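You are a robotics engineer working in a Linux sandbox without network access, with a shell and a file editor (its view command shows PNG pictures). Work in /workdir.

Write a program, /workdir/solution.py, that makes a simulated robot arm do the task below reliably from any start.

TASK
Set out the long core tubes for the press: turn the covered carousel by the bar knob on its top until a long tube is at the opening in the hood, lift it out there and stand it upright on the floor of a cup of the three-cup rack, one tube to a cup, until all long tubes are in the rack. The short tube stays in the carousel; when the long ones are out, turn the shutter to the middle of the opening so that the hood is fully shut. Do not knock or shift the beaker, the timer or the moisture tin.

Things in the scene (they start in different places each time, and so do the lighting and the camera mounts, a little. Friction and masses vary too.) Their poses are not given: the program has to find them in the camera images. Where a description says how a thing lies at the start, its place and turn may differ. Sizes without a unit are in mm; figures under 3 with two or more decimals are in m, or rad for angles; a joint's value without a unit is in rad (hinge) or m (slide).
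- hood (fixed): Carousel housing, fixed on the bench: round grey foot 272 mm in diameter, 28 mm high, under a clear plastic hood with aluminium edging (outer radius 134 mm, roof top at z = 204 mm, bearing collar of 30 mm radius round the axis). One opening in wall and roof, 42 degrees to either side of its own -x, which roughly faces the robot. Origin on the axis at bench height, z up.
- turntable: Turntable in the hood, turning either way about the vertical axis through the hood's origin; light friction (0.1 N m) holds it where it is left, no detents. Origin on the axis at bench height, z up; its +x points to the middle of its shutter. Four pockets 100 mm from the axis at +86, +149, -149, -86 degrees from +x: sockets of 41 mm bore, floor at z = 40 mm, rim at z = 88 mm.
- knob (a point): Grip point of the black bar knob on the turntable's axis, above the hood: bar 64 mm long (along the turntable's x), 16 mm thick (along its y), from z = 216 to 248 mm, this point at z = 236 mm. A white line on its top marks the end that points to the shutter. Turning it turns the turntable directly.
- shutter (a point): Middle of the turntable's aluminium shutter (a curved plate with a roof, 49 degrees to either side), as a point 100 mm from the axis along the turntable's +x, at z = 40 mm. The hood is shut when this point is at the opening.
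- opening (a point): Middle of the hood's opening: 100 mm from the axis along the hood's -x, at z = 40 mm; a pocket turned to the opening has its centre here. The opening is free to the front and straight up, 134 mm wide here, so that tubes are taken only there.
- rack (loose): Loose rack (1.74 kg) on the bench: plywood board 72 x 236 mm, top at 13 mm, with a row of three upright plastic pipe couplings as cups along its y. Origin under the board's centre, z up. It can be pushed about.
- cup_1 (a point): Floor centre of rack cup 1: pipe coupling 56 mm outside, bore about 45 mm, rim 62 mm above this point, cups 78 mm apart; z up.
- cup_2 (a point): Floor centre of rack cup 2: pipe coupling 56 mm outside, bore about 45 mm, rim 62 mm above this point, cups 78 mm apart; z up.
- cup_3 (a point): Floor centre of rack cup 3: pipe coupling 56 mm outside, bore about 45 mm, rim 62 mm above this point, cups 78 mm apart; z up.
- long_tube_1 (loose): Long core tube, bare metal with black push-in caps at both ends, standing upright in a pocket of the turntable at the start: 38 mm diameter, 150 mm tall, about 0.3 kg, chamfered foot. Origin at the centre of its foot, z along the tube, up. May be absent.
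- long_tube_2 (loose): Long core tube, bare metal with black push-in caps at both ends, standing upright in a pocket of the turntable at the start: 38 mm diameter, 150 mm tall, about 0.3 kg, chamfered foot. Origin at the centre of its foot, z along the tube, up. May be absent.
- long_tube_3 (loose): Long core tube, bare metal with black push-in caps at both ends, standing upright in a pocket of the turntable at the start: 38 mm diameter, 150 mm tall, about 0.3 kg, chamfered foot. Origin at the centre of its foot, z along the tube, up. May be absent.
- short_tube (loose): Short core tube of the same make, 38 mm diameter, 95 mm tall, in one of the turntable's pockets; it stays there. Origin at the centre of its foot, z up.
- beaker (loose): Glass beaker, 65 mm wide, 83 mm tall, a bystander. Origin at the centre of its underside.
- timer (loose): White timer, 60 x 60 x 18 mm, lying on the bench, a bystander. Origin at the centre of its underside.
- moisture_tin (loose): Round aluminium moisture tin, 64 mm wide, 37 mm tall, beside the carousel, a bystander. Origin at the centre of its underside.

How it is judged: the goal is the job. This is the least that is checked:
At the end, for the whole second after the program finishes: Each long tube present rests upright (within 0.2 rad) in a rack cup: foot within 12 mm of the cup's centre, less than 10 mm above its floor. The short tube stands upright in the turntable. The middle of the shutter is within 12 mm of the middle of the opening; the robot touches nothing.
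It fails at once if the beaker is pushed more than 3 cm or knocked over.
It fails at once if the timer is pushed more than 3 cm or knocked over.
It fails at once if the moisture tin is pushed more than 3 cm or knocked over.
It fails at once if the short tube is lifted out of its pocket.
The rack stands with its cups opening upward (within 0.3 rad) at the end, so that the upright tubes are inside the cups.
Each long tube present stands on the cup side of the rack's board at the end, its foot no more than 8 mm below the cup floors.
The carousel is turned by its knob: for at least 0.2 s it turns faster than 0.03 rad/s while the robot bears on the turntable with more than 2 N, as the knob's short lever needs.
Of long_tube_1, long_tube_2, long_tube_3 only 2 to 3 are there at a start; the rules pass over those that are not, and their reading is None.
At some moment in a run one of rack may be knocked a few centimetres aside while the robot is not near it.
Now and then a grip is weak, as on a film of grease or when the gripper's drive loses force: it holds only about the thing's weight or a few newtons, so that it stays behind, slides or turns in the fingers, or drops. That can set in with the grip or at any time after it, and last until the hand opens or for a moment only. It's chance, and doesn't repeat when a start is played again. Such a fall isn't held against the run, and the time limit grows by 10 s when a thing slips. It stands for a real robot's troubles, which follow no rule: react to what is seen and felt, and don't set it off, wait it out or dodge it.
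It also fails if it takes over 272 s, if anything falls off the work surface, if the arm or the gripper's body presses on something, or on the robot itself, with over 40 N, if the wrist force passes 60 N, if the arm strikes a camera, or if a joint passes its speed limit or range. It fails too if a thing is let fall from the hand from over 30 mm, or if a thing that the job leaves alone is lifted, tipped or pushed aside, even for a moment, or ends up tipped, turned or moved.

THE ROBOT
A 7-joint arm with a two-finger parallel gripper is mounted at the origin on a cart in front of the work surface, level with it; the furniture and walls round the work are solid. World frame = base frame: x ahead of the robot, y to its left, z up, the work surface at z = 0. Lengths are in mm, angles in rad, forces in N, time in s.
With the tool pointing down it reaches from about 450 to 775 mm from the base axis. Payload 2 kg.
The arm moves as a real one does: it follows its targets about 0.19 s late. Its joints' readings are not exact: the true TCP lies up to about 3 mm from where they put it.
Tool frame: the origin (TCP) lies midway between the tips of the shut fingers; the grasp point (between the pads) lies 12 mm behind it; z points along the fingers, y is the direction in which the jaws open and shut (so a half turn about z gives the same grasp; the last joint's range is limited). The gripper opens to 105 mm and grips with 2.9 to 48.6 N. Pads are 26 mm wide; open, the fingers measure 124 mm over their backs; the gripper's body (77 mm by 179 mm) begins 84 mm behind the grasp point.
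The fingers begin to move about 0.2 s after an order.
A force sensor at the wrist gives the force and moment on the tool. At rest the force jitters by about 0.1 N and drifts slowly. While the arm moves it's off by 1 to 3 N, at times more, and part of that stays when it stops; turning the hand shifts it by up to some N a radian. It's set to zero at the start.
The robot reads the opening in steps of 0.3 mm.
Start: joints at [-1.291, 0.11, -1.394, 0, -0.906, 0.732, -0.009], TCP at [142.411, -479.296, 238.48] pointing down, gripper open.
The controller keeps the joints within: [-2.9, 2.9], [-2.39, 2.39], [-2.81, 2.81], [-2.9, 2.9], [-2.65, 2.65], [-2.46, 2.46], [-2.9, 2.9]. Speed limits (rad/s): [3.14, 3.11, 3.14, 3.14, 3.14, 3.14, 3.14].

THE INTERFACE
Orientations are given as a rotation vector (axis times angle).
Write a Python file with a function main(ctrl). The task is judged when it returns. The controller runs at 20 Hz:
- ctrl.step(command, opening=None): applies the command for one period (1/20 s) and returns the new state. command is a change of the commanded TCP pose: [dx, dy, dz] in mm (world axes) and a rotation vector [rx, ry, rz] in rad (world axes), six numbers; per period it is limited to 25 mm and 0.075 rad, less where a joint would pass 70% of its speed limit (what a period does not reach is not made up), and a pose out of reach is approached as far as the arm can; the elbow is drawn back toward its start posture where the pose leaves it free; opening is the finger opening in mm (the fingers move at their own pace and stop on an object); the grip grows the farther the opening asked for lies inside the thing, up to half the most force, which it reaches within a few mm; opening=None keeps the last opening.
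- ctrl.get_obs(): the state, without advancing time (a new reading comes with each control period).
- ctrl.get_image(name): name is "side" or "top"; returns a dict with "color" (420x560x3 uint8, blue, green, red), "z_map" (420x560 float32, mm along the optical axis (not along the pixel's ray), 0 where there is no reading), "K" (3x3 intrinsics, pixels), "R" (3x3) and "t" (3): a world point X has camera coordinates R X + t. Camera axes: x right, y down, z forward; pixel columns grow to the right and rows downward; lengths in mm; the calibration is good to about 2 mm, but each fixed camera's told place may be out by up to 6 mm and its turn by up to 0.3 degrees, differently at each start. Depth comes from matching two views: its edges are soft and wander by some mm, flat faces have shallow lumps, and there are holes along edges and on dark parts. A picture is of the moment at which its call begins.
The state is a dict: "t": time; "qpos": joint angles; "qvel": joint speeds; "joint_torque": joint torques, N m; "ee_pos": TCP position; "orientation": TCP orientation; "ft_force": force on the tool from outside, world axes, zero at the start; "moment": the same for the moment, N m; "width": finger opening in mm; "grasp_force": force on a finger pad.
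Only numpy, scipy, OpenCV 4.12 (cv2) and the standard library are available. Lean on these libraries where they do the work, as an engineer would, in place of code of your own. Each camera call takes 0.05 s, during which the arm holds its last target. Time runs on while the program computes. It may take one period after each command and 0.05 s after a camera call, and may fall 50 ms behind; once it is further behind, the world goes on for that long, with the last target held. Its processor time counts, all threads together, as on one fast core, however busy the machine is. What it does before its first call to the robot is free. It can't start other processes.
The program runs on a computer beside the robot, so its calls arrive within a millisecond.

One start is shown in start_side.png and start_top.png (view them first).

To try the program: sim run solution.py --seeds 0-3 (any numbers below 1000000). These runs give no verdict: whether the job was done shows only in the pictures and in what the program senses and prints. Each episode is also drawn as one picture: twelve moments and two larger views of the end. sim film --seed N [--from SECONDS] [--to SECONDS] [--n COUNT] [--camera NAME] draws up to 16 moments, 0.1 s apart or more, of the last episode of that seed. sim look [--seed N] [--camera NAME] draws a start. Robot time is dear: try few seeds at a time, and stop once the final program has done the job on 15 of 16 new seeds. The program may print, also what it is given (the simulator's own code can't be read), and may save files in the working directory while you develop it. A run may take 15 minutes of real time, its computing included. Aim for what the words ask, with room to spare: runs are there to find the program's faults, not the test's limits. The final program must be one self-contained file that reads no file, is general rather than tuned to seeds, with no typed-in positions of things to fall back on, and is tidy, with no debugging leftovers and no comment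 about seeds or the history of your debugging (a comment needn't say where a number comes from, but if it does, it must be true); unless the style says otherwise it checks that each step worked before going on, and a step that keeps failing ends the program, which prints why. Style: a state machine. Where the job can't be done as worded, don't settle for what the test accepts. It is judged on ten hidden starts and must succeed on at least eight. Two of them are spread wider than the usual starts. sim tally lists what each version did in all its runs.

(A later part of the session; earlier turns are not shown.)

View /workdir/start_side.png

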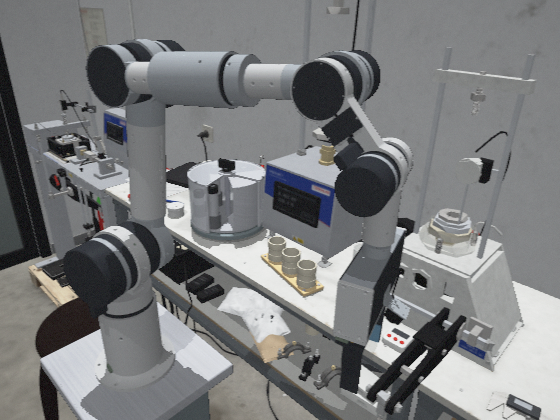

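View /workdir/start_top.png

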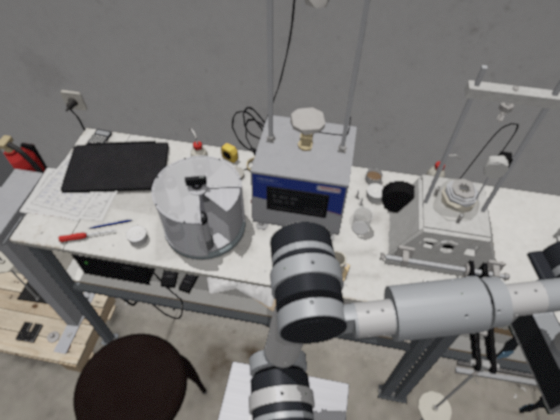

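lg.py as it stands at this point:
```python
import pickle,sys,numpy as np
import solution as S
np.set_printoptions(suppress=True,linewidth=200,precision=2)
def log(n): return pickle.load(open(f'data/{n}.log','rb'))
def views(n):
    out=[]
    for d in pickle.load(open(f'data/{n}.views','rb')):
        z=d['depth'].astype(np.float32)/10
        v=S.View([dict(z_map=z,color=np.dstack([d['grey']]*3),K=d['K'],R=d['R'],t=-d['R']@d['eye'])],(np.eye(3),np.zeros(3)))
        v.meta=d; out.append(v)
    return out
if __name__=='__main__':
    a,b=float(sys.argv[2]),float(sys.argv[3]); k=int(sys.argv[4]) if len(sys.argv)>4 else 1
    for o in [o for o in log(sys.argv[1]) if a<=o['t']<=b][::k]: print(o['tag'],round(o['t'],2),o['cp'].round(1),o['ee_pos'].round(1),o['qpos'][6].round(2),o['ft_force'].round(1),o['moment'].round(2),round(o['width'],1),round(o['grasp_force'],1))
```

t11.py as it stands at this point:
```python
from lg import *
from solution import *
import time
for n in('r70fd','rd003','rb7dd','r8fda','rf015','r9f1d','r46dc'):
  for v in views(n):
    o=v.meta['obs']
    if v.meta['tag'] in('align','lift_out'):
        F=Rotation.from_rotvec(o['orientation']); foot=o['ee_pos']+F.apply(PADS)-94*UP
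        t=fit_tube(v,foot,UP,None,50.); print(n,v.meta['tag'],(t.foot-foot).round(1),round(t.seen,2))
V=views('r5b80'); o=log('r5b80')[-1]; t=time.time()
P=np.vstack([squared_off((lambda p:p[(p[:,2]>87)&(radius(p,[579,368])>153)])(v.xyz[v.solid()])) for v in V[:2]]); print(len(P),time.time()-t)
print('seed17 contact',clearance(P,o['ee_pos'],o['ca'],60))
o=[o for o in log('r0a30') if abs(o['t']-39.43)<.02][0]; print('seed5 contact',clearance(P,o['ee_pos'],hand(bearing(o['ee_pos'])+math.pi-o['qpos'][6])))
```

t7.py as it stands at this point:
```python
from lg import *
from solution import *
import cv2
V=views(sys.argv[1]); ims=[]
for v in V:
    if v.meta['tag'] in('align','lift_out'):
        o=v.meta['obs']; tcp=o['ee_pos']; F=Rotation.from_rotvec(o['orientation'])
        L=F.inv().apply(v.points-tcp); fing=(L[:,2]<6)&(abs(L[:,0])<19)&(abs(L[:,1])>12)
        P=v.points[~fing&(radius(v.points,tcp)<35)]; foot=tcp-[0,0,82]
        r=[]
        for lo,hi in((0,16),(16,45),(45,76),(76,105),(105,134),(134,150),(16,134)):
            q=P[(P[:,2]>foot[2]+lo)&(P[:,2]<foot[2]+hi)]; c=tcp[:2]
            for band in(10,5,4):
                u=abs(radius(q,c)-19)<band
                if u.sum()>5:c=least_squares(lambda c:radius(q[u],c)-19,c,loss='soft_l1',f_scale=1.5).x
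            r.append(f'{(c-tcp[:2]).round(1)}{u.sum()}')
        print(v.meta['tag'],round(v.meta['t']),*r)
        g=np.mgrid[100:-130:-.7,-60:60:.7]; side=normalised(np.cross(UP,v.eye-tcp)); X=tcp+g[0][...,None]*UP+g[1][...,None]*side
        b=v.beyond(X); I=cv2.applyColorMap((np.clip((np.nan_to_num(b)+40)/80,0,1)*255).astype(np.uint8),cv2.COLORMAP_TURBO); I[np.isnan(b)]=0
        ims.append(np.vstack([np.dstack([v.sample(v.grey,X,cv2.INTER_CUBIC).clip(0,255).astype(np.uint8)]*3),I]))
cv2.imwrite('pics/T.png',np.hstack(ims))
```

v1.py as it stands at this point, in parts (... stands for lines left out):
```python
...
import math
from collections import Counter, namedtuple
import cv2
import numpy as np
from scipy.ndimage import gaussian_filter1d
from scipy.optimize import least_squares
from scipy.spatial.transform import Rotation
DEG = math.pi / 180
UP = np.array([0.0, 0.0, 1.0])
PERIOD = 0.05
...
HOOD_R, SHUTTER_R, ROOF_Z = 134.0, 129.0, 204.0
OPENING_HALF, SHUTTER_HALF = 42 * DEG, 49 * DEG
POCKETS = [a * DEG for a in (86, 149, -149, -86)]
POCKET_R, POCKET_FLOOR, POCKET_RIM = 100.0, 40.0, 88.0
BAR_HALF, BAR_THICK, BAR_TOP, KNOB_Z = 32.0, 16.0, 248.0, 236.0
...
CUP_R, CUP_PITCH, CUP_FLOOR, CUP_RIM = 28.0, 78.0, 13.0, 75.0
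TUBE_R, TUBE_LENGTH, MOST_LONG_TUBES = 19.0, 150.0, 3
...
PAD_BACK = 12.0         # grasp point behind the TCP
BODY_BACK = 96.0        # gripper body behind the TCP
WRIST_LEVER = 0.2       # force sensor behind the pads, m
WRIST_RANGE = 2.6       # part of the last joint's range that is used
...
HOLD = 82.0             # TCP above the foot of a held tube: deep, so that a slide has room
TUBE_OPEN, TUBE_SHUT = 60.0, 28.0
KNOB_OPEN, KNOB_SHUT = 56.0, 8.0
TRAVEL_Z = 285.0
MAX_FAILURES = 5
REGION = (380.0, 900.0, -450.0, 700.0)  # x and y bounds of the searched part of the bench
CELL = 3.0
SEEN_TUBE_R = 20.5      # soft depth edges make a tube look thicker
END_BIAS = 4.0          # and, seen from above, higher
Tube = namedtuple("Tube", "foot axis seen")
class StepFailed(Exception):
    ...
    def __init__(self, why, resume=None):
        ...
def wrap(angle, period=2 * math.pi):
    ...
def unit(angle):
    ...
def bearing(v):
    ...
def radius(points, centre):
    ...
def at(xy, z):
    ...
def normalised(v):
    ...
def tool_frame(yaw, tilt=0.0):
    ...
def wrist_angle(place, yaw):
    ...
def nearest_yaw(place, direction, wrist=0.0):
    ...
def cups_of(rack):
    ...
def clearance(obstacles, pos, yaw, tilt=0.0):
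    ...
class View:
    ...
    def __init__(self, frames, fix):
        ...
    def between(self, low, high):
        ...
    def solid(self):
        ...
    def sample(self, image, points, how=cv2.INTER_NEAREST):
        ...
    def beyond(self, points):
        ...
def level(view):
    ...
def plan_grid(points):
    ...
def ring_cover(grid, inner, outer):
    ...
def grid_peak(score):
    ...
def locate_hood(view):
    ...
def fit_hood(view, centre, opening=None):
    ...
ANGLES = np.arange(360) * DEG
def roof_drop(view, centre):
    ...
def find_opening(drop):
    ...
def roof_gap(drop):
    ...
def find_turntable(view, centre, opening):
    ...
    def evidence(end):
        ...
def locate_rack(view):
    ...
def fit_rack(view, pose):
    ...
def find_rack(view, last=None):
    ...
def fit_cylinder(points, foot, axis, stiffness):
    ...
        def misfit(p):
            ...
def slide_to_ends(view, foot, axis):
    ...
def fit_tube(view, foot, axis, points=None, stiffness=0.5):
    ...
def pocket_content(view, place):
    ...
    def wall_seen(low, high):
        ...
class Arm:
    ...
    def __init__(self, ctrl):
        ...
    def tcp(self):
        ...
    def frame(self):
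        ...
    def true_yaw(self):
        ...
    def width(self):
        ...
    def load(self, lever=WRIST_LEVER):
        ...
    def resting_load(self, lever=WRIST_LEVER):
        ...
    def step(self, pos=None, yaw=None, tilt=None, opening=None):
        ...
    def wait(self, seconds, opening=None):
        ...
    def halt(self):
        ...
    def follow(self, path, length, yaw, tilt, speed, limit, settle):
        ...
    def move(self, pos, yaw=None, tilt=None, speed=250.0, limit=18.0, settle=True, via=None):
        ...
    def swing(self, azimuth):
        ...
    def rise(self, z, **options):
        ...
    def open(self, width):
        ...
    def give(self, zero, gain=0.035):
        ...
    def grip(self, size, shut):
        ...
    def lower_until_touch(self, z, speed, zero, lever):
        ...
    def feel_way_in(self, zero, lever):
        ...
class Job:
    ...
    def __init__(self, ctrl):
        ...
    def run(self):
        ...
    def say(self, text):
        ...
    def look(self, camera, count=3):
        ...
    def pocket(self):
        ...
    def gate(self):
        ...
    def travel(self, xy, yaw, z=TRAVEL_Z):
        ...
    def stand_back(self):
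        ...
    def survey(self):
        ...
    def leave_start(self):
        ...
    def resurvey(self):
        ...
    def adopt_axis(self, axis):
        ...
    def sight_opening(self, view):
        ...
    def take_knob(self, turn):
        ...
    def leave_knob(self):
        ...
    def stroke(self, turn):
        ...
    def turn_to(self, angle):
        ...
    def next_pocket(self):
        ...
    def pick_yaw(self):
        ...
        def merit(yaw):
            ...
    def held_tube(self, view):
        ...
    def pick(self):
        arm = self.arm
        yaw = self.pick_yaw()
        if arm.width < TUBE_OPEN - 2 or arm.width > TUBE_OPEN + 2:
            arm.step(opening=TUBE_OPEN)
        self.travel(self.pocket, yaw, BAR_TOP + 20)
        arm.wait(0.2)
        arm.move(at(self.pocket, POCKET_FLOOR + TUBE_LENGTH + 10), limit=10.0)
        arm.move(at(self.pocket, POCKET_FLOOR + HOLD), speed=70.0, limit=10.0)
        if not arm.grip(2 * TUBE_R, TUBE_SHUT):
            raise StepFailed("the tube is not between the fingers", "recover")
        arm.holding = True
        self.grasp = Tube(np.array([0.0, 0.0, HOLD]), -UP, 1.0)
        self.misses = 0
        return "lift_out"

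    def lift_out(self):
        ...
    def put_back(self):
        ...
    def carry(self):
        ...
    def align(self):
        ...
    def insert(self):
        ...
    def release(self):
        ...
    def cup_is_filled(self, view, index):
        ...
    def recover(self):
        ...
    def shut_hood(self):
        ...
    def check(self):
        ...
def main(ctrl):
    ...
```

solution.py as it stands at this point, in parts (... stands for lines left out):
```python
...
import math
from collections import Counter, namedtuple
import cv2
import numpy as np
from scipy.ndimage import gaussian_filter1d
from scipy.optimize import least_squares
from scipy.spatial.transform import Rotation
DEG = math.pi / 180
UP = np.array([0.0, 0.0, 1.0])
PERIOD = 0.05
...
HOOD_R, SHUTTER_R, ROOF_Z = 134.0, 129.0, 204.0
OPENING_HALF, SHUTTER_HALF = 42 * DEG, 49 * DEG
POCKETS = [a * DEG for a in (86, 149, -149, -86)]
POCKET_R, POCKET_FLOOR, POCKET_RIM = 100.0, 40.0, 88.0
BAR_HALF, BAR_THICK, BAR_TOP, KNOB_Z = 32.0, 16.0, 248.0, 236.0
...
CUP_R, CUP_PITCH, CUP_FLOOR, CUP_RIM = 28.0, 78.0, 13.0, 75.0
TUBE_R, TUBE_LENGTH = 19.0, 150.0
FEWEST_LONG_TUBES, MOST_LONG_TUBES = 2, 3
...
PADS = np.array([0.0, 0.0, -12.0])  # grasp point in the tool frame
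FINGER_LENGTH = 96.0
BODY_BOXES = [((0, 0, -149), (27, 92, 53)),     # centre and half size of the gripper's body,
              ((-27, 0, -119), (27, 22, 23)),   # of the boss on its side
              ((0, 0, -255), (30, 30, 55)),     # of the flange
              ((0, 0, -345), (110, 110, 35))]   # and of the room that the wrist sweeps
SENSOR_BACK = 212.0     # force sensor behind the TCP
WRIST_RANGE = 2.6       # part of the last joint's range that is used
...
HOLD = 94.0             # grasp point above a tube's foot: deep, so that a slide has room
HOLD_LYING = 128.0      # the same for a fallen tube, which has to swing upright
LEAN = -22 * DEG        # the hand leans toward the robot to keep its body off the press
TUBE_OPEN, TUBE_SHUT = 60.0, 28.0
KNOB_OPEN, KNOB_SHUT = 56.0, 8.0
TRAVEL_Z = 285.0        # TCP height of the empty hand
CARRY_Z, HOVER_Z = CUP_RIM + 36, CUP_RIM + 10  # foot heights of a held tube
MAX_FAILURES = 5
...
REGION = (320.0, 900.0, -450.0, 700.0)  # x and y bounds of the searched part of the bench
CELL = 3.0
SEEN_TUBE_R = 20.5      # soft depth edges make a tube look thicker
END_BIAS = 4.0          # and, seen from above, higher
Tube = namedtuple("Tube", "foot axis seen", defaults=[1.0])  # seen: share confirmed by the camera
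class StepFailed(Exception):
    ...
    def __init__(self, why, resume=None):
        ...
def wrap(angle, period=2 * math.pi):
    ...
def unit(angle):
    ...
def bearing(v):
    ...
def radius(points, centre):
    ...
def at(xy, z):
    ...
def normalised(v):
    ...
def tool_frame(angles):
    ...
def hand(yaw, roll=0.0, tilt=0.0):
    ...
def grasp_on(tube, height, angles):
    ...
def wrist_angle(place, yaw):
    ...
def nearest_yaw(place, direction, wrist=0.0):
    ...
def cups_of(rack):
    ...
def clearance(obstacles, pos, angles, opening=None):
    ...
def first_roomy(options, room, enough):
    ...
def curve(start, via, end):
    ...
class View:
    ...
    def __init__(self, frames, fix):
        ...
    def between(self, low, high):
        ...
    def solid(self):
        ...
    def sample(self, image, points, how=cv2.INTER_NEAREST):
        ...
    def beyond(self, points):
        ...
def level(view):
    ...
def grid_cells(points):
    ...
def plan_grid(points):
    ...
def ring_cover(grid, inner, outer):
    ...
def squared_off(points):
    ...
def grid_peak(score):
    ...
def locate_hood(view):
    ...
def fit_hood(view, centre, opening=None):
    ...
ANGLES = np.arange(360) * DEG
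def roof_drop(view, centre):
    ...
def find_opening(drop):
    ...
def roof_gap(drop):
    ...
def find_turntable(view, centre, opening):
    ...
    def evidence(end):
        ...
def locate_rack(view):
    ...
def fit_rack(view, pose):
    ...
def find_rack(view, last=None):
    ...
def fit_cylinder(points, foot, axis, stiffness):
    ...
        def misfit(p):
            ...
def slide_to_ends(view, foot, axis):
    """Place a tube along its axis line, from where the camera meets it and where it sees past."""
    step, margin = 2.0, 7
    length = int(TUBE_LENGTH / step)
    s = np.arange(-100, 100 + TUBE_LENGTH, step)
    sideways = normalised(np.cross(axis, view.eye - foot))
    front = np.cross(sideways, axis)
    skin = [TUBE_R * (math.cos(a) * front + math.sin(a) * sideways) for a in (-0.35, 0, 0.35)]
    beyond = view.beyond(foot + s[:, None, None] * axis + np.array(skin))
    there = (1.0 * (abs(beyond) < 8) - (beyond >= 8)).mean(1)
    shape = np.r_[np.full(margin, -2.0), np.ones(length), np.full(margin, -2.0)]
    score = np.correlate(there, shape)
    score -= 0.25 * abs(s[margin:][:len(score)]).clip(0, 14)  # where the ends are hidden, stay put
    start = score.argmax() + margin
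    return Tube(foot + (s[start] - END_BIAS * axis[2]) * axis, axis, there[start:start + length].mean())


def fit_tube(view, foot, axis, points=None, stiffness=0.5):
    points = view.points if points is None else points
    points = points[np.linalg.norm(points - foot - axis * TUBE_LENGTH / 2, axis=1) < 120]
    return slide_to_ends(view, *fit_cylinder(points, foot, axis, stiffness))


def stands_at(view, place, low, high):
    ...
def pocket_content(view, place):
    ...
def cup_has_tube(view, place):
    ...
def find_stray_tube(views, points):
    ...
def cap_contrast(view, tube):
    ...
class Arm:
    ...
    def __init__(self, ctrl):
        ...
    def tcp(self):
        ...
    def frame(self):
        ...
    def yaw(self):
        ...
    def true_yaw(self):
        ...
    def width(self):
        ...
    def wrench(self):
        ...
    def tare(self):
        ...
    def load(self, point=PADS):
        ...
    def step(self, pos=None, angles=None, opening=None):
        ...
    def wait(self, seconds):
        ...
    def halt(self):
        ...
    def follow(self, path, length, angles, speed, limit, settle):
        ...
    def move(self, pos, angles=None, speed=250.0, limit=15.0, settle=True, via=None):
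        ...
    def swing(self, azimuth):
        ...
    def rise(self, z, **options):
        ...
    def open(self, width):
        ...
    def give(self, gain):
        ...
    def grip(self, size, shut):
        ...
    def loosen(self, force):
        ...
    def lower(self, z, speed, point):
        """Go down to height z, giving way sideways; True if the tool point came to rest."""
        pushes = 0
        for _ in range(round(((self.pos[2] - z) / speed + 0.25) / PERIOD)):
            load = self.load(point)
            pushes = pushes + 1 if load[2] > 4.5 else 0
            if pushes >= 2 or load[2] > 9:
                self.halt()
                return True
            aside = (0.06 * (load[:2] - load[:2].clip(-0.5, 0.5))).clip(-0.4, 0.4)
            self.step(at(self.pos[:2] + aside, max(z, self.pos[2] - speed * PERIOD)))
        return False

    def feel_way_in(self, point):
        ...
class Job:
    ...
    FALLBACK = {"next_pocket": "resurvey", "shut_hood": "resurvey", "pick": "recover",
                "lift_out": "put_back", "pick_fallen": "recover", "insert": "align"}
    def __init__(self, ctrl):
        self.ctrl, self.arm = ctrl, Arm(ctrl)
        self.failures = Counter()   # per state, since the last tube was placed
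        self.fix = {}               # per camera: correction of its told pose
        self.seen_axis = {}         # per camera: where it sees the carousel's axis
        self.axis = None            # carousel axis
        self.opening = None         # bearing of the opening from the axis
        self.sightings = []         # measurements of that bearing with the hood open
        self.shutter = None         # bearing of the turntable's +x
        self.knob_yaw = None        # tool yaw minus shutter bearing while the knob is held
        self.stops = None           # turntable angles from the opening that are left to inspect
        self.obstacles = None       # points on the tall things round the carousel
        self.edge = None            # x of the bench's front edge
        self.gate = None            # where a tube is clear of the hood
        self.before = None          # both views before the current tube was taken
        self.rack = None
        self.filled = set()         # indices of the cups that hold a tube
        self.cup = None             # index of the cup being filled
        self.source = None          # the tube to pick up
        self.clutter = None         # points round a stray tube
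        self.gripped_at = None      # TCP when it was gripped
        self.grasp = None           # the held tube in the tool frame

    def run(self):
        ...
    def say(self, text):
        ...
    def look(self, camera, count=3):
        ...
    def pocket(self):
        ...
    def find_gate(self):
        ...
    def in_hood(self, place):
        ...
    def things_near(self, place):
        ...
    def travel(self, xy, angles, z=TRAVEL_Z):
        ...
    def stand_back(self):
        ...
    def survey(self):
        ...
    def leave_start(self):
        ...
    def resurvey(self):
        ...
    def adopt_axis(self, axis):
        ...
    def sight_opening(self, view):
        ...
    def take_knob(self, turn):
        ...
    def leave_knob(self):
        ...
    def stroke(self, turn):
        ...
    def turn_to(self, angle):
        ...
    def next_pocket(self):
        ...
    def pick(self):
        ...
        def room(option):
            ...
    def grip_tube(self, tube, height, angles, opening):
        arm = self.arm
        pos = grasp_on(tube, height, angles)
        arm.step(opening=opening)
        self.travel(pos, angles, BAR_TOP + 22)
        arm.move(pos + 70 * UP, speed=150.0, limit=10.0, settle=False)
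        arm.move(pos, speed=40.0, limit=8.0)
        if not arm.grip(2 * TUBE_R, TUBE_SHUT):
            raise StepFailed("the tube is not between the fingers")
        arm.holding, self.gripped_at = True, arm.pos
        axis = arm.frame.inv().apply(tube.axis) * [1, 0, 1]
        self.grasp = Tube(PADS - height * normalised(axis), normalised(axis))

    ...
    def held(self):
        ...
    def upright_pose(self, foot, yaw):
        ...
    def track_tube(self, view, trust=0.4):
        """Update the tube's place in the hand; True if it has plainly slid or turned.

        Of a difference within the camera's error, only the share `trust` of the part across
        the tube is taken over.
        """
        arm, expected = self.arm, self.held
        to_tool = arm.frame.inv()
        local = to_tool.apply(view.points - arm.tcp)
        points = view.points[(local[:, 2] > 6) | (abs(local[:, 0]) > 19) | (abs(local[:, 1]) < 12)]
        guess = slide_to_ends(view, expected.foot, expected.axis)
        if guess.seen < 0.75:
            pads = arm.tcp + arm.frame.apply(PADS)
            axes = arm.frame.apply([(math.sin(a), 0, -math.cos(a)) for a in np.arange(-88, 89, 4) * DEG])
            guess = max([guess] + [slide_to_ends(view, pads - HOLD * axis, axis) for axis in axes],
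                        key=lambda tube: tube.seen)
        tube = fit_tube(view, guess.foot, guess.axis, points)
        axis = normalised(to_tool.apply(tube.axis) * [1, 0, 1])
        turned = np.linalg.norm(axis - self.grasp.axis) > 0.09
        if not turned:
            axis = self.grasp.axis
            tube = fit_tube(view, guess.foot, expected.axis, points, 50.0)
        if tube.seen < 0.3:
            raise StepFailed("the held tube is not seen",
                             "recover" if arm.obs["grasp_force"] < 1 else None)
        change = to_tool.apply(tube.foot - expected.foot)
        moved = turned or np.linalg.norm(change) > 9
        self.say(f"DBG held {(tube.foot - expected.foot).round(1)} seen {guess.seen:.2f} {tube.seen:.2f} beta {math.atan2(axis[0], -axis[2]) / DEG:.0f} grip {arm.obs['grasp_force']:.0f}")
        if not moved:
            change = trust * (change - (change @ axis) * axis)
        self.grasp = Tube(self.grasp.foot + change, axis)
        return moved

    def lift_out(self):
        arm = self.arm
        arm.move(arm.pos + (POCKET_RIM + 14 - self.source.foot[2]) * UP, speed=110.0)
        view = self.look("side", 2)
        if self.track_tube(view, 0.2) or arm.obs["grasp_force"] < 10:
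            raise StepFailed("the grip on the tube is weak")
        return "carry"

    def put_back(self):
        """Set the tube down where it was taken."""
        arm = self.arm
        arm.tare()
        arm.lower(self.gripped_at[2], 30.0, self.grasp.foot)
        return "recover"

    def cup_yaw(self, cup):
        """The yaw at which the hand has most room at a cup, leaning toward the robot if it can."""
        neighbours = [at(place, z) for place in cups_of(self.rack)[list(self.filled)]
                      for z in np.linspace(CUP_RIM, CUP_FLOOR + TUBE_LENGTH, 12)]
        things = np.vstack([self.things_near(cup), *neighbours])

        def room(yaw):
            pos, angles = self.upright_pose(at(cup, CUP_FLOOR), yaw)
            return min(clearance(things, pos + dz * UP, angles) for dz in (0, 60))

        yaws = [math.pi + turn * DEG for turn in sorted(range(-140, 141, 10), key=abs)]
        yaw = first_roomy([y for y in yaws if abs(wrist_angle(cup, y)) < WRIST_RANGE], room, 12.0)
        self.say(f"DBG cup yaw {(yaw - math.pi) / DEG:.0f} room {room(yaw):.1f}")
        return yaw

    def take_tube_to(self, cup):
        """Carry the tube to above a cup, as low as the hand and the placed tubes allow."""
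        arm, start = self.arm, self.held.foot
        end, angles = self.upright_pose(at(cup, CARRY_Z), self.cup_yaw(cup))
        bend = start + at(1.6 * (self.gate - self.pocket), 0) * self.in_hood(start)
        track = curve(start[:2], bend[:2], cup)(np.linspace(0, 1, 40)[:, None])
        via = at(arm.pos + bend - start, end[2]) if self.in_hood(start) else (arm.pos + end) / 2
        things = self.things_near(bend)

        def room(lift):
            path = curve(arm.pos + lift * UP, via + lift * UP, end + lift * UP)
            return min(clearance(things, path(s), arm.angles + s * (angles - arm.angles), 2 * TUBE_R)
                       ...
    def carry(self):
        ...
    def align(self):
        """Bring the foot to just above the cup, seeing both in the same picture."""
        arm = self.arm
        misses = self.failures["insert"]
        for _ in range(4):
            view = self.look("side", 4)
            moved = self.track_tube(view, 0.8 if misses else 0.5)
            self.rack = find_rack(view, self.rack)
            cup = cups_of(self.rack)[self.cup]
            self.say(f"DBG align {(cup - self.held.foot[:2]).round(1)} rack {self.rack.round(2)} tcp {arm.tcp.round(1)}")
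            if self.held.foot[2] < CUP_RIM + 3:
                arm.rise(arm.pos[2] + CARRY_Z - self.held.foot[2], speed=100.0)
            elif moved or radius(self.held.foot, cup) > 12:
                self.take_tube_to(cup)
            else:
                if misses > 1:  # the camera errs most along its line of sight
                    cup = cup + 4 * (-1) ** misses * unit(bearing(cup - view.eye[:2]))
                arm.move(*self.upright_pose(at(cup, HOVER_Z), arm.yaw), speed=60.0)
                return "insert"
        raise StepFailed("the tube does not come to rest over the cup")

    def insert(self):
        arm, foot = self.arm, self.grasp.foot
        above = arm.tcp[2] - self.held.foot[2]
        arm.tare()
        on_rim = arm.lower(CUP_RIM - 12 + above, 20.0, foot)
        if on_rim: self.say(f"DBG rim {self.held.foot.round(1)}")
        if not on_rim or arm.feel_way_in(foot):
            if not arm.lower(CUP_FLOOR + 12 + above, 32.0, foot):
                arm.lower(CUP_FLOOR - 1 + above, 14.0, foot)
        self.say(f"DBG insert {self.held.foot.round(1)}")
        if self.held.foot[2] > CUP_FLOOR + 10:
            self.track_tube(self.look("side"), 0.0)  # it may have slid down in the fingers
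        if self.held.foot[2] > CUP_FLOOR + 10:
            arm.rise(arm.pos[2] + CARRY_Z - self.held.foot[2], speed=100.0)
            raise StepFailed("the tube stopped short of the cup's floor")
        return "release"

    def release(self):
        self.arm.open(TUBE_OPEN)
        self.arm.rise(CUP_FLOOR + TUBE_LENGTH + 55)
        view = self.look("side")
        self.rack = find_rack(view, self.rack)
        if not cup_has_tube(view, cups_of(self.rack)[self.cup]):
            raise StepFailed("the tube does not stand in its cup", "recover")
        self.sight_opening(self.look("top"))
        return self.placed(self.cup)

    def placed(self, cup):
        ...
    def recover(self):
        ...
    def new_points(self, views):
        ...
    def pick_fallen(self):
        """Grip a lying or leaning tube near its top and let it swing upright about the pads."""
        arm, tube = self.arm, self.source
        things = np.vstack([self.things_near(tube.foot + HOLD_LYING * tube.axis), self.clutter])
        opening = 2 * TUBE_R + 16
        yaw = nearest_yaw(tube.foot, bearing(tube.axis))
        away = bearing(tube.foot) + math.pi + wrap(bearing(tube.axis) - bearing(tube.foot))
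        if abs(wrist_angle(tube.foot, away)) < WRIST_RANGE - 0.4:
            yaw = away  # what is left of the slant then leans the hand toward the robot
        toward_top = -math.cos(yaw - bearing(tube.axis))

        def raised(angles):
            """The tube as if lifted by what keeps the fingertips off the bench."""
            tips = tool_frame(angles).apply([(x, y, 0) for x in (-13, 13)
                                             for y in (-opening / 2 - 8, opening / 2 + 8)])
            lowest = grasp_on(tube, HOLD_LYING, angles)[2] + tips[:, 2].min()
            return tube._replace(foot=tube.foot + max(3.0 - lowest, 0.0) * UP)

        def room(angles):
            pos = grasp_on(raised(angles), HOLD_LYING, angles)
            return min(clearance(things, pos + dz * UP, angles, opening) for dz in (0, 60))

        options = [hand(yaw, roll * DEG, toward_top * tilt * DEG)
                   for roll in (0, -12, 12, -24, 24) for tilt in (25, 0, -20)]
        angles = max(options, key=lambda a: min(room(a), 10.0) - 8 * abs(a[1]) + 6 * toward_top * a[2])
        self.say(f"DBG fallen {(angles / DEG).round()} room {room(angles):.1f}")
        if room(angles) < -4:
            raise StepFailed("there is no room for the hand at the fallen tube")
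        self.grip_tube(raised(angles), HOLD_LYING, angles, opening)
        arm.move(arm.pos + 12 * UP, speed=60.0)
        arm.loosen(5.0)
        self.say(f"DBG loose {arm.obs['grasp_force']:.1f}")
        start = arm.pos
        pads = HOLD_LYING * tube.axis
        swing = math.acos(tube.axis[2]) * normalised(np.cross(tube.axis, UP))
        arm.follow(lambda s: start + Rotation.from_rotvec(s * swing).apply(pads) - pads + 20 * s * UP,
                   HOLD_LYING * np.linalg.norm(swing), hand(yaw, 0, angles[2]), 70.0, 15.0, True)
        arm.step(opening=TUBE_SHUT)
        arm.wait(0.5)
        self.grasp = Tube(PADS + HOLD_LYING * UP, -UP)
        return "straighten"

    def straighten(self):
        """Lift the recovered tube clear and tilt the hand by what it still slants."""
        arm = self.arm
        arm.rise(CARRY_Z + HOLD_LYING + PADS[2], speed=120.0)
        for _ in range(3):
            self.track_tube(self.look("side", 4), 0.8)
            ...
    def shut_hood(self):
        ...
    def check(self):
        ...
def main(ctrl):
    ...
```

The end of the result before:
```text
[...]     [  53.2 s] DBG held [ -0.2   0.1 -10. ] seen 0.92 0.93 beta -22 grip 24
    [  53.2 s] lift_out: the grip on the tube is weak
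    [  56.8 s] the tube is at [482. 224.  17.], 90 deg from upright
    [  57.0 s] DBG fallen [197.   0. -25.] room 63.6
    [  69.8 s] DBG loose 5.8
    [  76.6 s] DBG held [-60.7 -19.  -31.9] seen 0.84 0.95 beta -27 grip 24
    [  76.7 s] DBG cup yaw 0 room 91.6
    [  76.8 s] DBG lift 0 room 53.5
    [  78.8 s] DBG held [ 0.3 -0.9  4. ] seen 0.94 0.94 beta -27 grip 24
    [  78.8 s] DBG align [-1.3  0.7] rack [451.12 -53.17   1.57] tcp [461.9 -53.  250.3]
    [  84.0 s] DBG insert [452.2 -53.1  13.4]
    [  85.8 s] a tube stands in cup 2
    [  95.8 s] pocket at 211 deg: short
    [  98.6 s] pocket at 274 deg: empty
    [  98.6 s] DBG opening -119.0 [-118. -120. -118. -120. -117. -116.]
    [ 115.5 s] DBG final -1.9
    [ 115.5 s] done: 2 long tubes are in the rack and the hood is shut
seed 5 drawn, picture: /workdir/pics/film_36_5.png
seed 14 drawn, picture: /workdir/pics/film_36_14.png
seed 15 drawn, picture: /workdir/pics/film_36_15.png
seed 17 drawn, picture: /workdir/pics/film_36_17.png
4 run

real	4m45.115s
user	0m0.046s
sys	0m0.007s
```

```bash
cd /workdir; python3 lg.py rc4ba 50.8 55.6 2; sim film --seed 17 --from 51.5 --to 56.5 --n 12; cat > t12.py <<'E'
from lg import *
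from solution import *
import cv2
ims=[]
def panel(v,tcp):
    g=np.mgrid[110:-150:-.7,-60:60:.7]; side=normalised(np.cross(UP,v.eye-tcp)); X=tcp+g[0][...,None]*UP+g[1][...,None]*side
    b=v.beyond(X); I=cv2.applyColorMap((np.clip((np.nan_to_num(b)+40)/80,0,1)*255).astype(np.uint8),cv2.COLORMAP_TURBO); I[np.isnan(b)]=0
    ims.append(np.vstack([np.dstack([v.sample(v.grey,X,cv2.INTER_CUBIC).clip(0,255).astype(np.uint8)]*3),I]))
for v in views('rdcf3'):
    if v.meta['cam']=='side' and v.meta['tag'] in('release','recover') and v.meta['t']<50:
        r=find_rack(v); c=cups_of(r); print(v.meta['t'],r,[[(radius(v.between(a,b),p)<29).sum() for a,b in((118,158),(175,195))] for p in c]); panel(v,at(c[0],140))
for n,ts in(('rc4ba',(23.1,53.2,26.2)),('r64b0',(41.2,42.3,74.9)),('rdcf3',(29.5,))):
    for v in views(n):
        if min(abs(v.meta['t']-t) for t in ts)<.09 and v.meta['tag'] in('lift_out','align'):
            o=v.meta['obs'];F=Rotation.from_rotvec(o['orientation']); foot=o['ee_pos']+F.apply(PADS)-(118 if n=='rc4ba' else 94)*UP; panel(v,foot+90*UP)
            foot,_=fit_cylinder(v.points[radius(v.points,foot)<40],foot,UP,50.)
            s=np.arange(-24,176,4.); fr=normalised(at(v.eye-foot,0)); print(n,v.meta['t'],v.beyond((foot+s[:,None]*UP+19*fr)[None])[0].clip(-99,99).round().tolist())
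cv2.imwrite('pics/T.png',np.hstack(ims))
E
python3 t12.py
```

View /workdir/pics/T.png

```text
pick 50.83 [534.9 281.1 146.9] [535.3 280.6 147.5] -0.1 [-0.2 -0.5 -0. ] [-0.15  0.25  0.01] 47.5 0.0
pick 50.93 [534.9 281.1 146.9] [535.3 280.6 147.6] -0.1 [-0.  -0.6 -0. ] [-0.13  0.25  0.01] 45.6 0.0
pick 51.03 [534.9 281.1 146.9] [535.3 280.6 147.6] -0.1 [-0.3 -0.5 -0. ] [-0.15  0.24  0.01] 43.6 0.0
pick 51.13 [534.9 281.1 146.9] [535.3 280.6 147.6] -0.1 [-0.1 -0.2  0.1] [-0.15  0.24  0.01] 41.4 0.0
pick 51.23 [534.9 281.1 146.9] [535.4 280.6 147.6] -0.1 [-0.2 -0.6 -0.1] [-0.13  0.24  0.02] 39.5 0.0
pick 51.33 [534.9 281.1 146.9] [535.3 280.6 147.6] -0.1 [-1.1  0.9  0.6] [0.13 0.36 0.12] 37.8 16.0
pick 51.43 [534.8 281.2 146.9] [535.3 280.7 147.6] -0.1 [-0.  -0.3 -0. ] [-0.12  0.2   0.03] 37.5 24.3
pick 51.53 [534.8 281.2 146.9] [535.3 280.7 147.6] -0.1 [-0.5  0.4  0. ] [0.06 0.34 0.07] 37.5 24.3
pick 51.63 [534.8 281.2 146.9] [535.3 280.7 147.6] -0.1 [-0.5  0.5 -0.2] [0.06 0.34 0.08] 37.5 24.3
pick 51.73 [534.8 281.2 146.9] [535.3 280.7 147.6] -0.1 [-0.6  0.4 -0.2] [0.05 0.34 0.08] 37.5 24.3
pick 51.83 [534.8 281.2 146.9] [535.3 280.7 147.6] -0.1 [-0.4  0.3 -0.1] [0.04 0.35 0.09] 37.5 24.3
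lift_out 51.93 [534.8 281.2 148.7] [535.3 280.7 147.6] -0.1 [-0.5  0.5  0. ] [0.06 0.34 0.08] 37.5 24.3
lift_out 52.03 [534.8 281.2 154.1] [535.2 280.6 147.5] -0.1 [-0.2  0.7  1.9] [0.21 0.17 0.1 ] 37.5 24.3
lift_out 52.13 [534.8 281.2 162.4] [534.3 280.3 147.3] -0.1 [ 0.9 -0.1 -1.1] [0.06 0.17 0.04] 37.5 24.3
lift_out 52.23 [534.8 281.2 172.5] [531.7 279.2 149.9] -0.1 [ 0.2  0.3 -3.6] [-0.26  0.39  0.01] 37.5 24.3
lift_out 52.33 [534.8 281.2 183.3] [533.  279.9 160.3] -0.1 [-0.  -2.1 -2. ] [-0.23  0.33  0.01] 37.5 24.3
lift_out 52.43 [534.8 281.2 193.4] [533.5 280.4 172.2] -0.1 [-0.4 -0.8 -2.7] [-0.29  0.5   0.03] 37.5 24.3
lift_out 52.53 [534.8 281.2 201.6] [534.2 281.  184. ] -0.1 [-0.2 -1.8 -2.9] [-0.33  0.59  0.03] 37.5 24.3
lift_out 52.63 [534.8 281.2 207. ] [534.2 281.4 194. ] -0.1 [-0.4 -2.5 -3.5] [-0.52  0.58 -0.01] 37.5 24.3
lift_out 52.73 [534.8 281.2 208.9] [534.1 281.9 201.6] -0.1 [-0.2 -2.1 -3.9] [-0.61  0.64 -0.02] 37.5 24.3
lift_out 52.83 [534.8 281.2 208.9] [534.6 281.7 206.4] -0.1 [-0.9 -1.  -4. ] [-0.28  0.46  0.02] 37.5 24.3
lift_out 52.93 [534.8 281.2 208.9] [535.1 281.8 208.7] -0.1 [ 0.  -0.8 -3.4] [-0.28  0.46  0.02] 37.5 24.3
lift_out 53.03 [534.8 281.2 208.9] [534.7 281.4 208.9] -0.1 [-0.  -1.2 -4. ] [-0.29  0.51  0.02] 37.5 24.3
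wait 53.23 [534.8 281.2 208.9] [534.7 281.2 209.2] -0.1 [-0.1 -0.7 -3.9] [-0.28  0.49  0.02] 37.5 24.3
wait 53.33 [534.8 281.2 208.9] [534.7 281.1 209.3] -0.1 [-0.1 -0.7 -4.2] [-0.28  0.51  0.02] 37.5 24.3
wait 53.43 [534.8 281.2 208.9] [534.7 281.1 209.4] -0.1 [-0.2 -0.8 -4. ] [-0.29  0.51  0.02] 37.5 24.3
put_back 53.53 [534.8 281.2 208.9] [534.7 281.1 209.4] -0.1 [ 0.  -0.9 -4.2] [-0.28  0.5   0.02] 37.5 24.3
put_back 53.63 [534.8 281.2 208.9] [534.7 281.1 209.4] -0.1 [-0.3 -0.9 -3.9] [-0.29  0.5   0.02] 37.5 24.3
put_back 53.73 [534.8 281.2 207.4] [534.7 281.  209.4] -0.1 [-0.4 -0.7 -4. ] [-0.28  0.49  0.03] 37.5 24.3
put_back 53.83 [534.8 281.2 204.4] [534.7 281.  209.4] -0.1 [-0.1 -0.5 -3.8] [-0.28  0.5   0.02] 37.5 24.3
put_back 53.93 [534.8 281.2 201.4] [534.7 281.  209.4] -0.1 [ 0.1 -0.6 -4. ] [-0.28  0.51  0.03] 37.5 24.3
put_back 54.03 [534.8 281.2 198.4] [535.5 281.4 208.9] -0.1 [ 0.2 -0.6 -3. ] [-0.23  0.4   0.02] 37.5 24.3
put_back 54.13 [534.8 281.2 195.4] [534.5 280.9 205.6] -0.1 [-0.9 -0.4 -3.9] [-0.31  0.54  0.02] 37.5 24.3
put_back 54.23 [535.3 281.2 204.7] [537.  281.8 204.8] -0.1 [-3.  -4.1 13.2] [-0.82  0.   -0.18] 37.5 24.3
recover 54.33 [537.  281.8 204.8] [537.6 281.7 204.9] -0.1 [-2.7 -4.5 10.8] [-0.79  0.03 -0.18] 37.5 24.3
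recover 54.43 [537.  281.8 204.8] [537.5 281.7 205. ] -0.1 [-1.3 -1.8  1.4] [-0.44  0.37 -0.03] 37.5 24.3
recover 54.53 [537.  281.8 204.8] [537.8 281.9 205.3] -0.1 [-0.3 -0.8  0.1] [-0.14  0.21  0.  ] 41.4 0.0
recover 54.63 [537.  281.8 204.8] [537.9 282.  205.5] -0.1 [ 0.1 -0.9  0. ] [-0.13  0.23  0.02] 55.3 0.0
recover 54.73 [537.  281.8 205.7] [537.6 281.8 205.5] -0.1 [-0.1 -0.7  0.1] [-0.14  0.26  0.03] 59.5 0.0
recover 54.83 [537.  281.8 212.4] [537.2 281.7 205.8] -0.1 [-0.1 -0.8 -0.1] [-0.14  0.25  0.02] 60.0 0.0
recover 54.93 [537.  281.8 224.3] [536.7 281.5 207.9] -0.1 [ 0.3 -1.4 -1. ] [-0.13  0.24  0.02] 60.0 0.0
recover 55.03 [537.  281.8 238.5] [536.4 281.5 213.5] -0.1 [-1.3 -1.6 -0.9] [-0.15  0.24  0.02] 60.0 0.0
recover 55.13 [537.  281.8 252. ] [536.6 281.7 225. ] -0.1 [-0.4 -0.6  0.9] [-0.14  0.24  0.01] 60.0 0.0
recover 55.23 [537.  281.8 261.6] [537.3 282.2 240. ] -0.1 [ 1.2 -1.1  0.1] [-0.12  0.22  0.02] 60.0 0.0
recover 55.33 [537.  281.8 265. ] [537.6 282.5 253. ] -0.09 [ 0.1 -1.   0.7] [-0.12  0.22  0.02] 60.0 0.0
recover 55.43 [538.5 284.7 265.7] [537.5 282.6 261. ] -0.09 [ 0.2 -0.9  0.2] [-0.12  0.23  0.01] 60.0 0.0
recover 55.53 [542.6 292.9 267.6] [537.4 282.6 266.6] -0.09 [-1.7 -1.7 -0.7] [-0.17  0.27  0.02] 60.0 0.0
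picture: /workdir/pics/part_4_17.png
37.6333 [404.74 -92.55   1.18] [[np.int64(0), np.int64(0)], [np.int64(0), np.int64(0)], [np.int64(0), np.int64(0)]]
42.2917 [404.91 -92.98   1.18] [[np.int64(0), np.int64(0)], [np.int64(0), np.int64(0)], [np.int64(0), np.int64(0)]]
rc4ba 23.0917 [-6.0, 7.0, 31.0, 35.0, 31.0, 23.0, 5.0, -11.0, -4.0, -6.0, -4.0, -5.0, -1.0, -5.0, -3.0, -7.0, -2.0, -3.0, -5.0, -6.0, -0.0, -1.0, -1.0, -4.0, -3.0, 2.0, -1.0, -2.0, -1.0, -4.0, 2.0, -1.0, 2.0, 2.0, 2.0, -0.0, 1.0, 1.0, -1.0, -3.0, -3.0, -3.0, -0.0, -1.0, 4.0, 18.0, 45.0, nan, nan, nan]
rc4ba 26.1917 [52.0, 54.0, 53.0, 53.0, 54.0, 71.0, nan, 8.0, -1.0, -2.0, 1.0, -2.0, 1.0, -2.0, -3.0, -4.0, -1.0, -2.0, -1.0, -1.0, -1.0, -4.0, -3.0, -1.0, -3.0, -4.0, -2.0, -2.0, -4.0, -5.0, -2.0, -3.0, -2.0, -1.0, -4.0, -2.0, -2.0, -5.0, -3.0, -2.0, -4.0, -6.0, -7.0, -7.0, -20.0, -22.0, -26.0, -36.0, -36.0, -49.0]
rc4ba 53.1833 [-14.0, 6.0, 10.0, 8.0, 2.0, -4.0, 1.0, -1.0, -5.0, -2.0, -1.0, 1.0, -2.0, 0.0, 2.0, -2.0, -6.0, 0.0, -0.0, -0.0, -1.0, -1.0, -7.0, -1.0, -4.0, -5.0, -3.0, 2.0, -2.0, -5.0, -1.0, -1.0, -4.0, -2.0, -6.0, -5.0, -7.0, -7.0, -5.0, -5.0, 1.0, 5.0, 17.0, 36.0, nan, 99.0, 99.0, 99.0, 99.0, 99.0]
r64b0 41.1833 [46.0, 49.0, 50.0, 66.0, nan, nan, nan, 5.0, nan, nan, -4.0, -2.0, -3.0, -2.0, -1.0, -3.0, -4.0, -0.0, -1.0, -1.0, -2.0, -3.0, -3.0, -2.0, -1.0, -6.0, -2.0, -2.0, -2.0, -2.0, -3.0, -2.0, -0.0, -1.0, 0.0, -2.0, -0.0, -3.0, -4.0, -11.0, -16.0, -26.0, -36.0, -40.0, -54.0, -59.0, -62.0, nan, nan, nan]
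r64b0 42.2833 [67.0, nan, 99.0, 99.0, 99.0, 99.0, nan, 16.0, 2.0, -1.0, -1.0, -1.0, -1.0, -4.0, -2.0, -1.0, -2.0, -1.0, -3.0, -4.0, -0.0, -1.0, -3.0, 0.0, -2.0, -2.0, -3.0, -3.0, -3.0, -2.0, -3.0, -4.0, -2.0, -3.0, -1.0, 1.0, -3.0, -4.0, -3.0, -12.0, -16.0, -27.0, -36.0, -40.0, -55.0, -56.0, -64.0, -67.0, -69.0, -71.0]
r64b0 74.9083 [61.0, 68.0, 65.0, 68.0, 65.0, 52.0, 20.0, 3.0, 0.0, -1.0, -1.0, -2.0, -1.0, -1.0, -1.0, -0.0, -2.0, -1.0, -1.0, -3.0, -2.0, -0.0, -3.0, -1.0, -1.0, -2.0, -2.0, -2.0, -2.0, -2.0, -2.0, -3.0, -0.0, -1.0, -7.0, -10.0, -13.0, -16.0, -18.0, nan, nan, -32.0, -36.0, -36.0, -48.0, -57.0, -57.0, -65.0, -69.0, -73.0]
rdcf3 29.5417 [55.0, 53.0, 53.0, 57.0, 68.0, 79.0, 11.0, -2.0, -4.0, -3.0, -2.0, -0.0, -1.0, -2.0, -2.0, -1.0, -1.0, -3.0, -3.0, -2.0, -3.0, -4.0, -3.0, -0.0, -2.0, -2.0, 1.0, -1.0, -2.0, 2.0, -2.0, -4.0, -4.0, -3.0, -4.0, -9.0, -8.0, -14.0, -19.0, -28.0, nan, nan, -43.0, -50.0, -62.0, -66.0, -73.0, -74.0, -79.0, -79.0]
```

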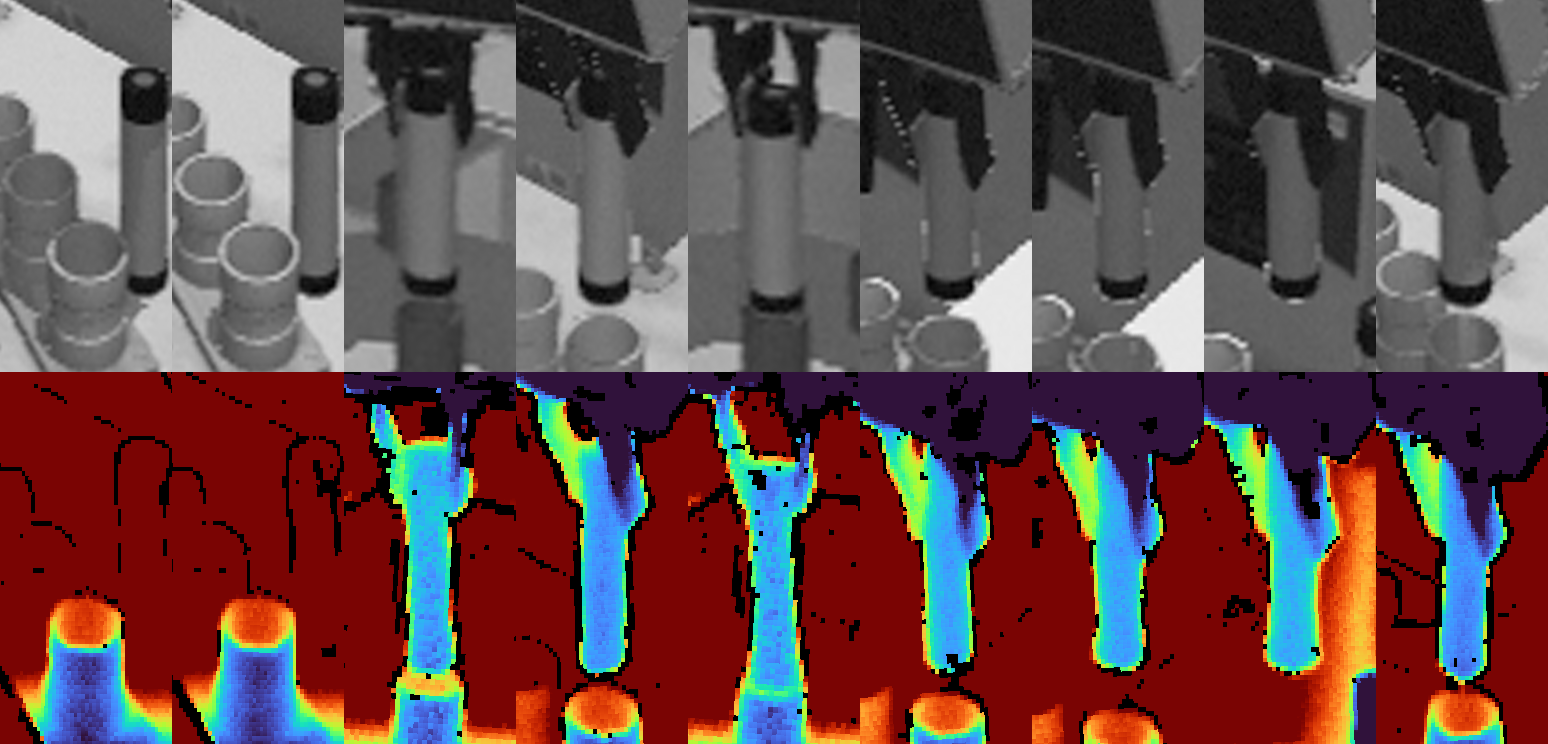

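```bash
cd /workdir; python3 - <<'E'
s=open('solution.py').read()
def rep(a,b):
    global s
    assert s.count(a)==1,a
    s=s.replace(a,b)
def cut(a,b,new):
    global s
    i=s.index(a); j=s.index(b,i)
    s=s[:i]+new+s[j:]
cut("    there = (1.0 *","def fit_tube",'''    met, missed = (abs(beyond) < 8).mean(1), (beyond >= 8).mean(1)
    inside = np.pad(np.ones(length), margin)
    match = np.correlate(met - missed, inside)
    shifts = s[margin:][:len(match)] - END_BIAS * axis[2]
    # Nothing may be met just beyond the ends; where the ends are hidden, the guess stands.
    best = (match - 2 * np.correlate(met, 1 - inside) - 0.25 * abs(shifts).clip(0, 14)).argmax()
    return Tube(foot + shifts[best] * axis, axis, match[best] / length)


''')
cut("    def lift_out(self):","    def cup_yaw",'''    def lift_out(self):
        """Lift the tube clear; go on once it is seen to stay put in the fingers."""
        arm = self.arm
        for _ in range(2):
            arm.rise(arm.pos[2] + POCKET_RIM + 14 - self.held.foot[2], speed=110.0)
            moved = self.track_tube(self.look("side"), 0.2)
            if arm.obs["grasp_force"] < 10 or self.held.foot[2] < POCKET_RIM - 12:
                break
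            if not moved:
                return "carry"
        raise StepFailed("the grip on the tube is weak")

    def put_back(self):
        """Set the tube down where it was taken, to grip it anew; keep hold if it will not seat."""
        arm, floor = self.arm, self.source.foot[2]
        arm.move(*self.upright_pose(at(self.source.foot, self.held.foot[2]), arm.yaw), speed=40.0)
        self.seat(floor, POCKET_RIM)
        if self.held.foot[2] > floor + 30:
            arm.rise(arm.pos[2] + CARRY_Z - self.held.foot[2], speed=100.0)
            return "carry"
        return "recover"

    def seat(self, floor, rim):
        """Lower the held tube past a rim and down to a floor, as far as it will go."""
        arm, foot = self.arm, self.grasp.foot
        above = arm.tcp[2] - self.held.foot[2]
        arm.tare()
        on_rim = arm.lower(rim - 12 + above, 20.0, foot)
        if on_rim: self.say(f"DBG rim {self.held.foot.round(1)}")
        if not on_rim or arm.feel_way_in(foot):
            if not arm.lower(floor + 12 + above, 32.0, foot):
                arm.lower(floor - 1 + above, 14.0, foot)
        self.say(f"DBG seat {self.held.foot.round(1)}")
        if self.held.foot[2] > floor + 10:
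            self.track_tube(self.look("side"), 0.0)  # it may have slid down in the fingers

''')
rep('''        pushes = 0
        for _ in range(round(((self.pos[2] - z)''','''        z, pushes = min(z, self.pos[2]), 0
        for _ in range(round(((self.pos[2] - z)''')
cut("    def insert(self):","    def release",'''    def foot_is_at_cup(self):
        """Whether the rack still stands where the held tube is."""
        self.rack = find_rack(self.look("side", 2), self.rack)
        return radius(self.held.foot, cups_of(self.rack)[self.cup]) < 12

    def insert(self):
        if not self.foot_is_at_cup():
            self.say("the rack has moved")
            return "align"
        self.seat(CUP_FLOOR, CUP_RIM)
        if self.held.foot[2] > CUP_FLOOR + 10:
            raise StepFailed("the tube stopped short of the cup's floor")
        if not self.foot_is_at_cup():
            raise StepFailed("the tube went down beside the cup")
        return "release"

''')
rep('''        misses = self.failures["insert"]
        for _ in range(4):
''','''        misses = self.failures["insert"]
        for _ in range(4):
            if self.held.foot[2] < CARRY_Z - 10:
                arm.rise(arm.pos[2] + CARRY_Z - self.held.foot[2], speed=100.0)
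''')
rep('''            if self.held.foot[2] < CUP_RIM + 3:
                arm.rise(arm.pos[2] + CARRY_Z - self.held.foot[2], speed=100.0)
            elif moved or radius''','''            if self.held.foot[2] < CUP_RIM + 3:
                continue
            if moved or radius''')
rep("        arm.holding, self.gripped_at = True, arm.pos\n","        arm.holding = True\n")
rep("        self.gripped_at = None      # TCP when it was gripped\n","")
rep("        if guess.seen < 0.75:","        if guess.seen < 0.6:")
open('solution.py','w').write(s)
E
cat > t11.py <<'E'
from lg import *
from solution import *
j=Job.__new__(Job); j.arm=Arm.__new__(Arm); j.say=lambda t:print(n,v.meta['tag'],round(v.meta['t']),t)
for n,h in(('r64b0',94),('r30b0',118),('rdcf3',94),('rc4ba',118)):
  for v in views(n):
    o=v.meta['obs']
    if v.meta['tag'] in('align','lift_out','straighten'):
        j.arm.obs=o; ax=j.arm.frame.inv().apply(UP); j.grasp=Tube(PADS-h*ax,ax); j.track_tube(v)
for n in('rea1c','r9f1d','r46dc','rb7dd','rc4ba','r9761'):
  for v in views(n):
    if v.meta['tag']=='straighten': j.arm.obs=v.meta['obs']; j.grasp=Tube(PADS+128*UP,-UP); j.track_tube(v); break
E
python3 t11.py
```

```text
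r64b0 lift_out 38 DBG held [ 1.3 -0.9 -2. ] seen 0.81 0.85 beta -22 grip 24
r64b0 align 41 DBG held [ 2.9 -3.1 -2. ] seen 0.80 0.75 beta -22 grip 24
r64b0 align 42 DBG held [ 2.2 -3.   2. ] seen 0.84 0.76 beta -22 grip 24
r64b0 lift_out 71 DBG held [ 1.2 -0.4 -0. ] seen 0.90 0.91 beta -22 grip 24
r64b0 align 75 DBG held [ 2.4 -0.4  0. ] seen 0.79 0.76 beta -22 grip 24
r30b0 lift_out 28 DBG held [-0.4  0.2 -0. ] seen 0.94 0.93 beta -22 grip 24
r30b0 align 32 DBG held [ 1.4 -2.   0. ] seen 0.96 0.92 beta -22 grip 24
r30b0 lift_out 59 DBG held [ 0.8 -0.8 -2. ] seen 0.97 0.98 beta -22 grip 24
r30b0 align 62 DBG held [ 2.1 -2.4 -2. ] seen 0.92 0.93 beta -22 grip 24
rdcf3 lift_out 26 DBG held [-1.6  1.7 -4. ] seen 0.95 0.93 beta -22 grip 24
rdcf3 align 30 DBG held [ 0.1 -3.4 -2. ] seen 0.76 0.72 beta -22 grip 24
rdcf3 align 31 DBG held [-0.2 -2.8  2. ] seen 0.68 0.68 beta -22 grip 24
rdcf3 lift_out 54 DBG held [-1.6 -1.2 -4. ] seen 0.60 0.62 beta -22 grip 24
rdcf3 lift_out 75 DBG held [-1.5 -1.4 -4. ] seen 0.59 0.64 beta -22 grip 24
rdcf3 lift_out 96 DBG held [-1.4 -1.6 -4. ] seen 0.57 0.59 beta -22 grip 24
rdcf3 align 98 DBG held [-4.8  0.9 -2. ] seen 0.64 0.76 beta -21 grip 24
rdcf3 align 99 DBG held [-3.7 -0.3 -3.8] seen 0.60 0.74 beta -20 grip 24
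rdcf3 lift_out 133 DBG held [-0.3  1.4 -0. ] seen 1.00 1.00 beta -22 grip 24
rdcf3 align 137 DBG held [-0.3 -3.7 -0. ] seen 0.68 0.67 beta -22 grip 24
rc4ba lift_out 23 DBG held [ 0.5 -0.1 -0. ] seen 0.97 0.97 beta -22 grip 24
rc4ba align 26 DBG held [ 0.2 -2.1 -0. ] seen 0.92 0.88 beta -22 grip 24
rc4ba lift_out 53 DBG held [ -0.4   0.1 -10. ] seen 0.92 0.93 beta -22 grip 24
rc4ba straighten 77 DBG held [ -7.   -3.3 -26.9] seen 0.88 0.97 beta -25 grip 24
rc4ba align 79 DBG held [ -4.   -1.3 -26. ] seen 0.72 0.94 beta -27 grip 24
rea1c straighten 63 DBG held [-18.3 -65.5 -29.4] seen 0.88 0.91 beta -29 grip 24
r9f1d straighten 48 DBG held [-22.3 -57.4 -27.8] seen 0.88 0.97 beta -25 grip 24
r46dc straighten 48 DBG held [-18.2 -59.9 -36. ] seen 0.70 1.00 beta -25 grip 24
rb7dd straighten 49 DBG held [ -4.  -63.7 -25.8] seen 0.81 0.96 beta 23 grip 24
rc4ba straighten 77 DBG held [-60.7 -19.1 -27.8] seen 0.88 0.95 beta -27 grip 24
```

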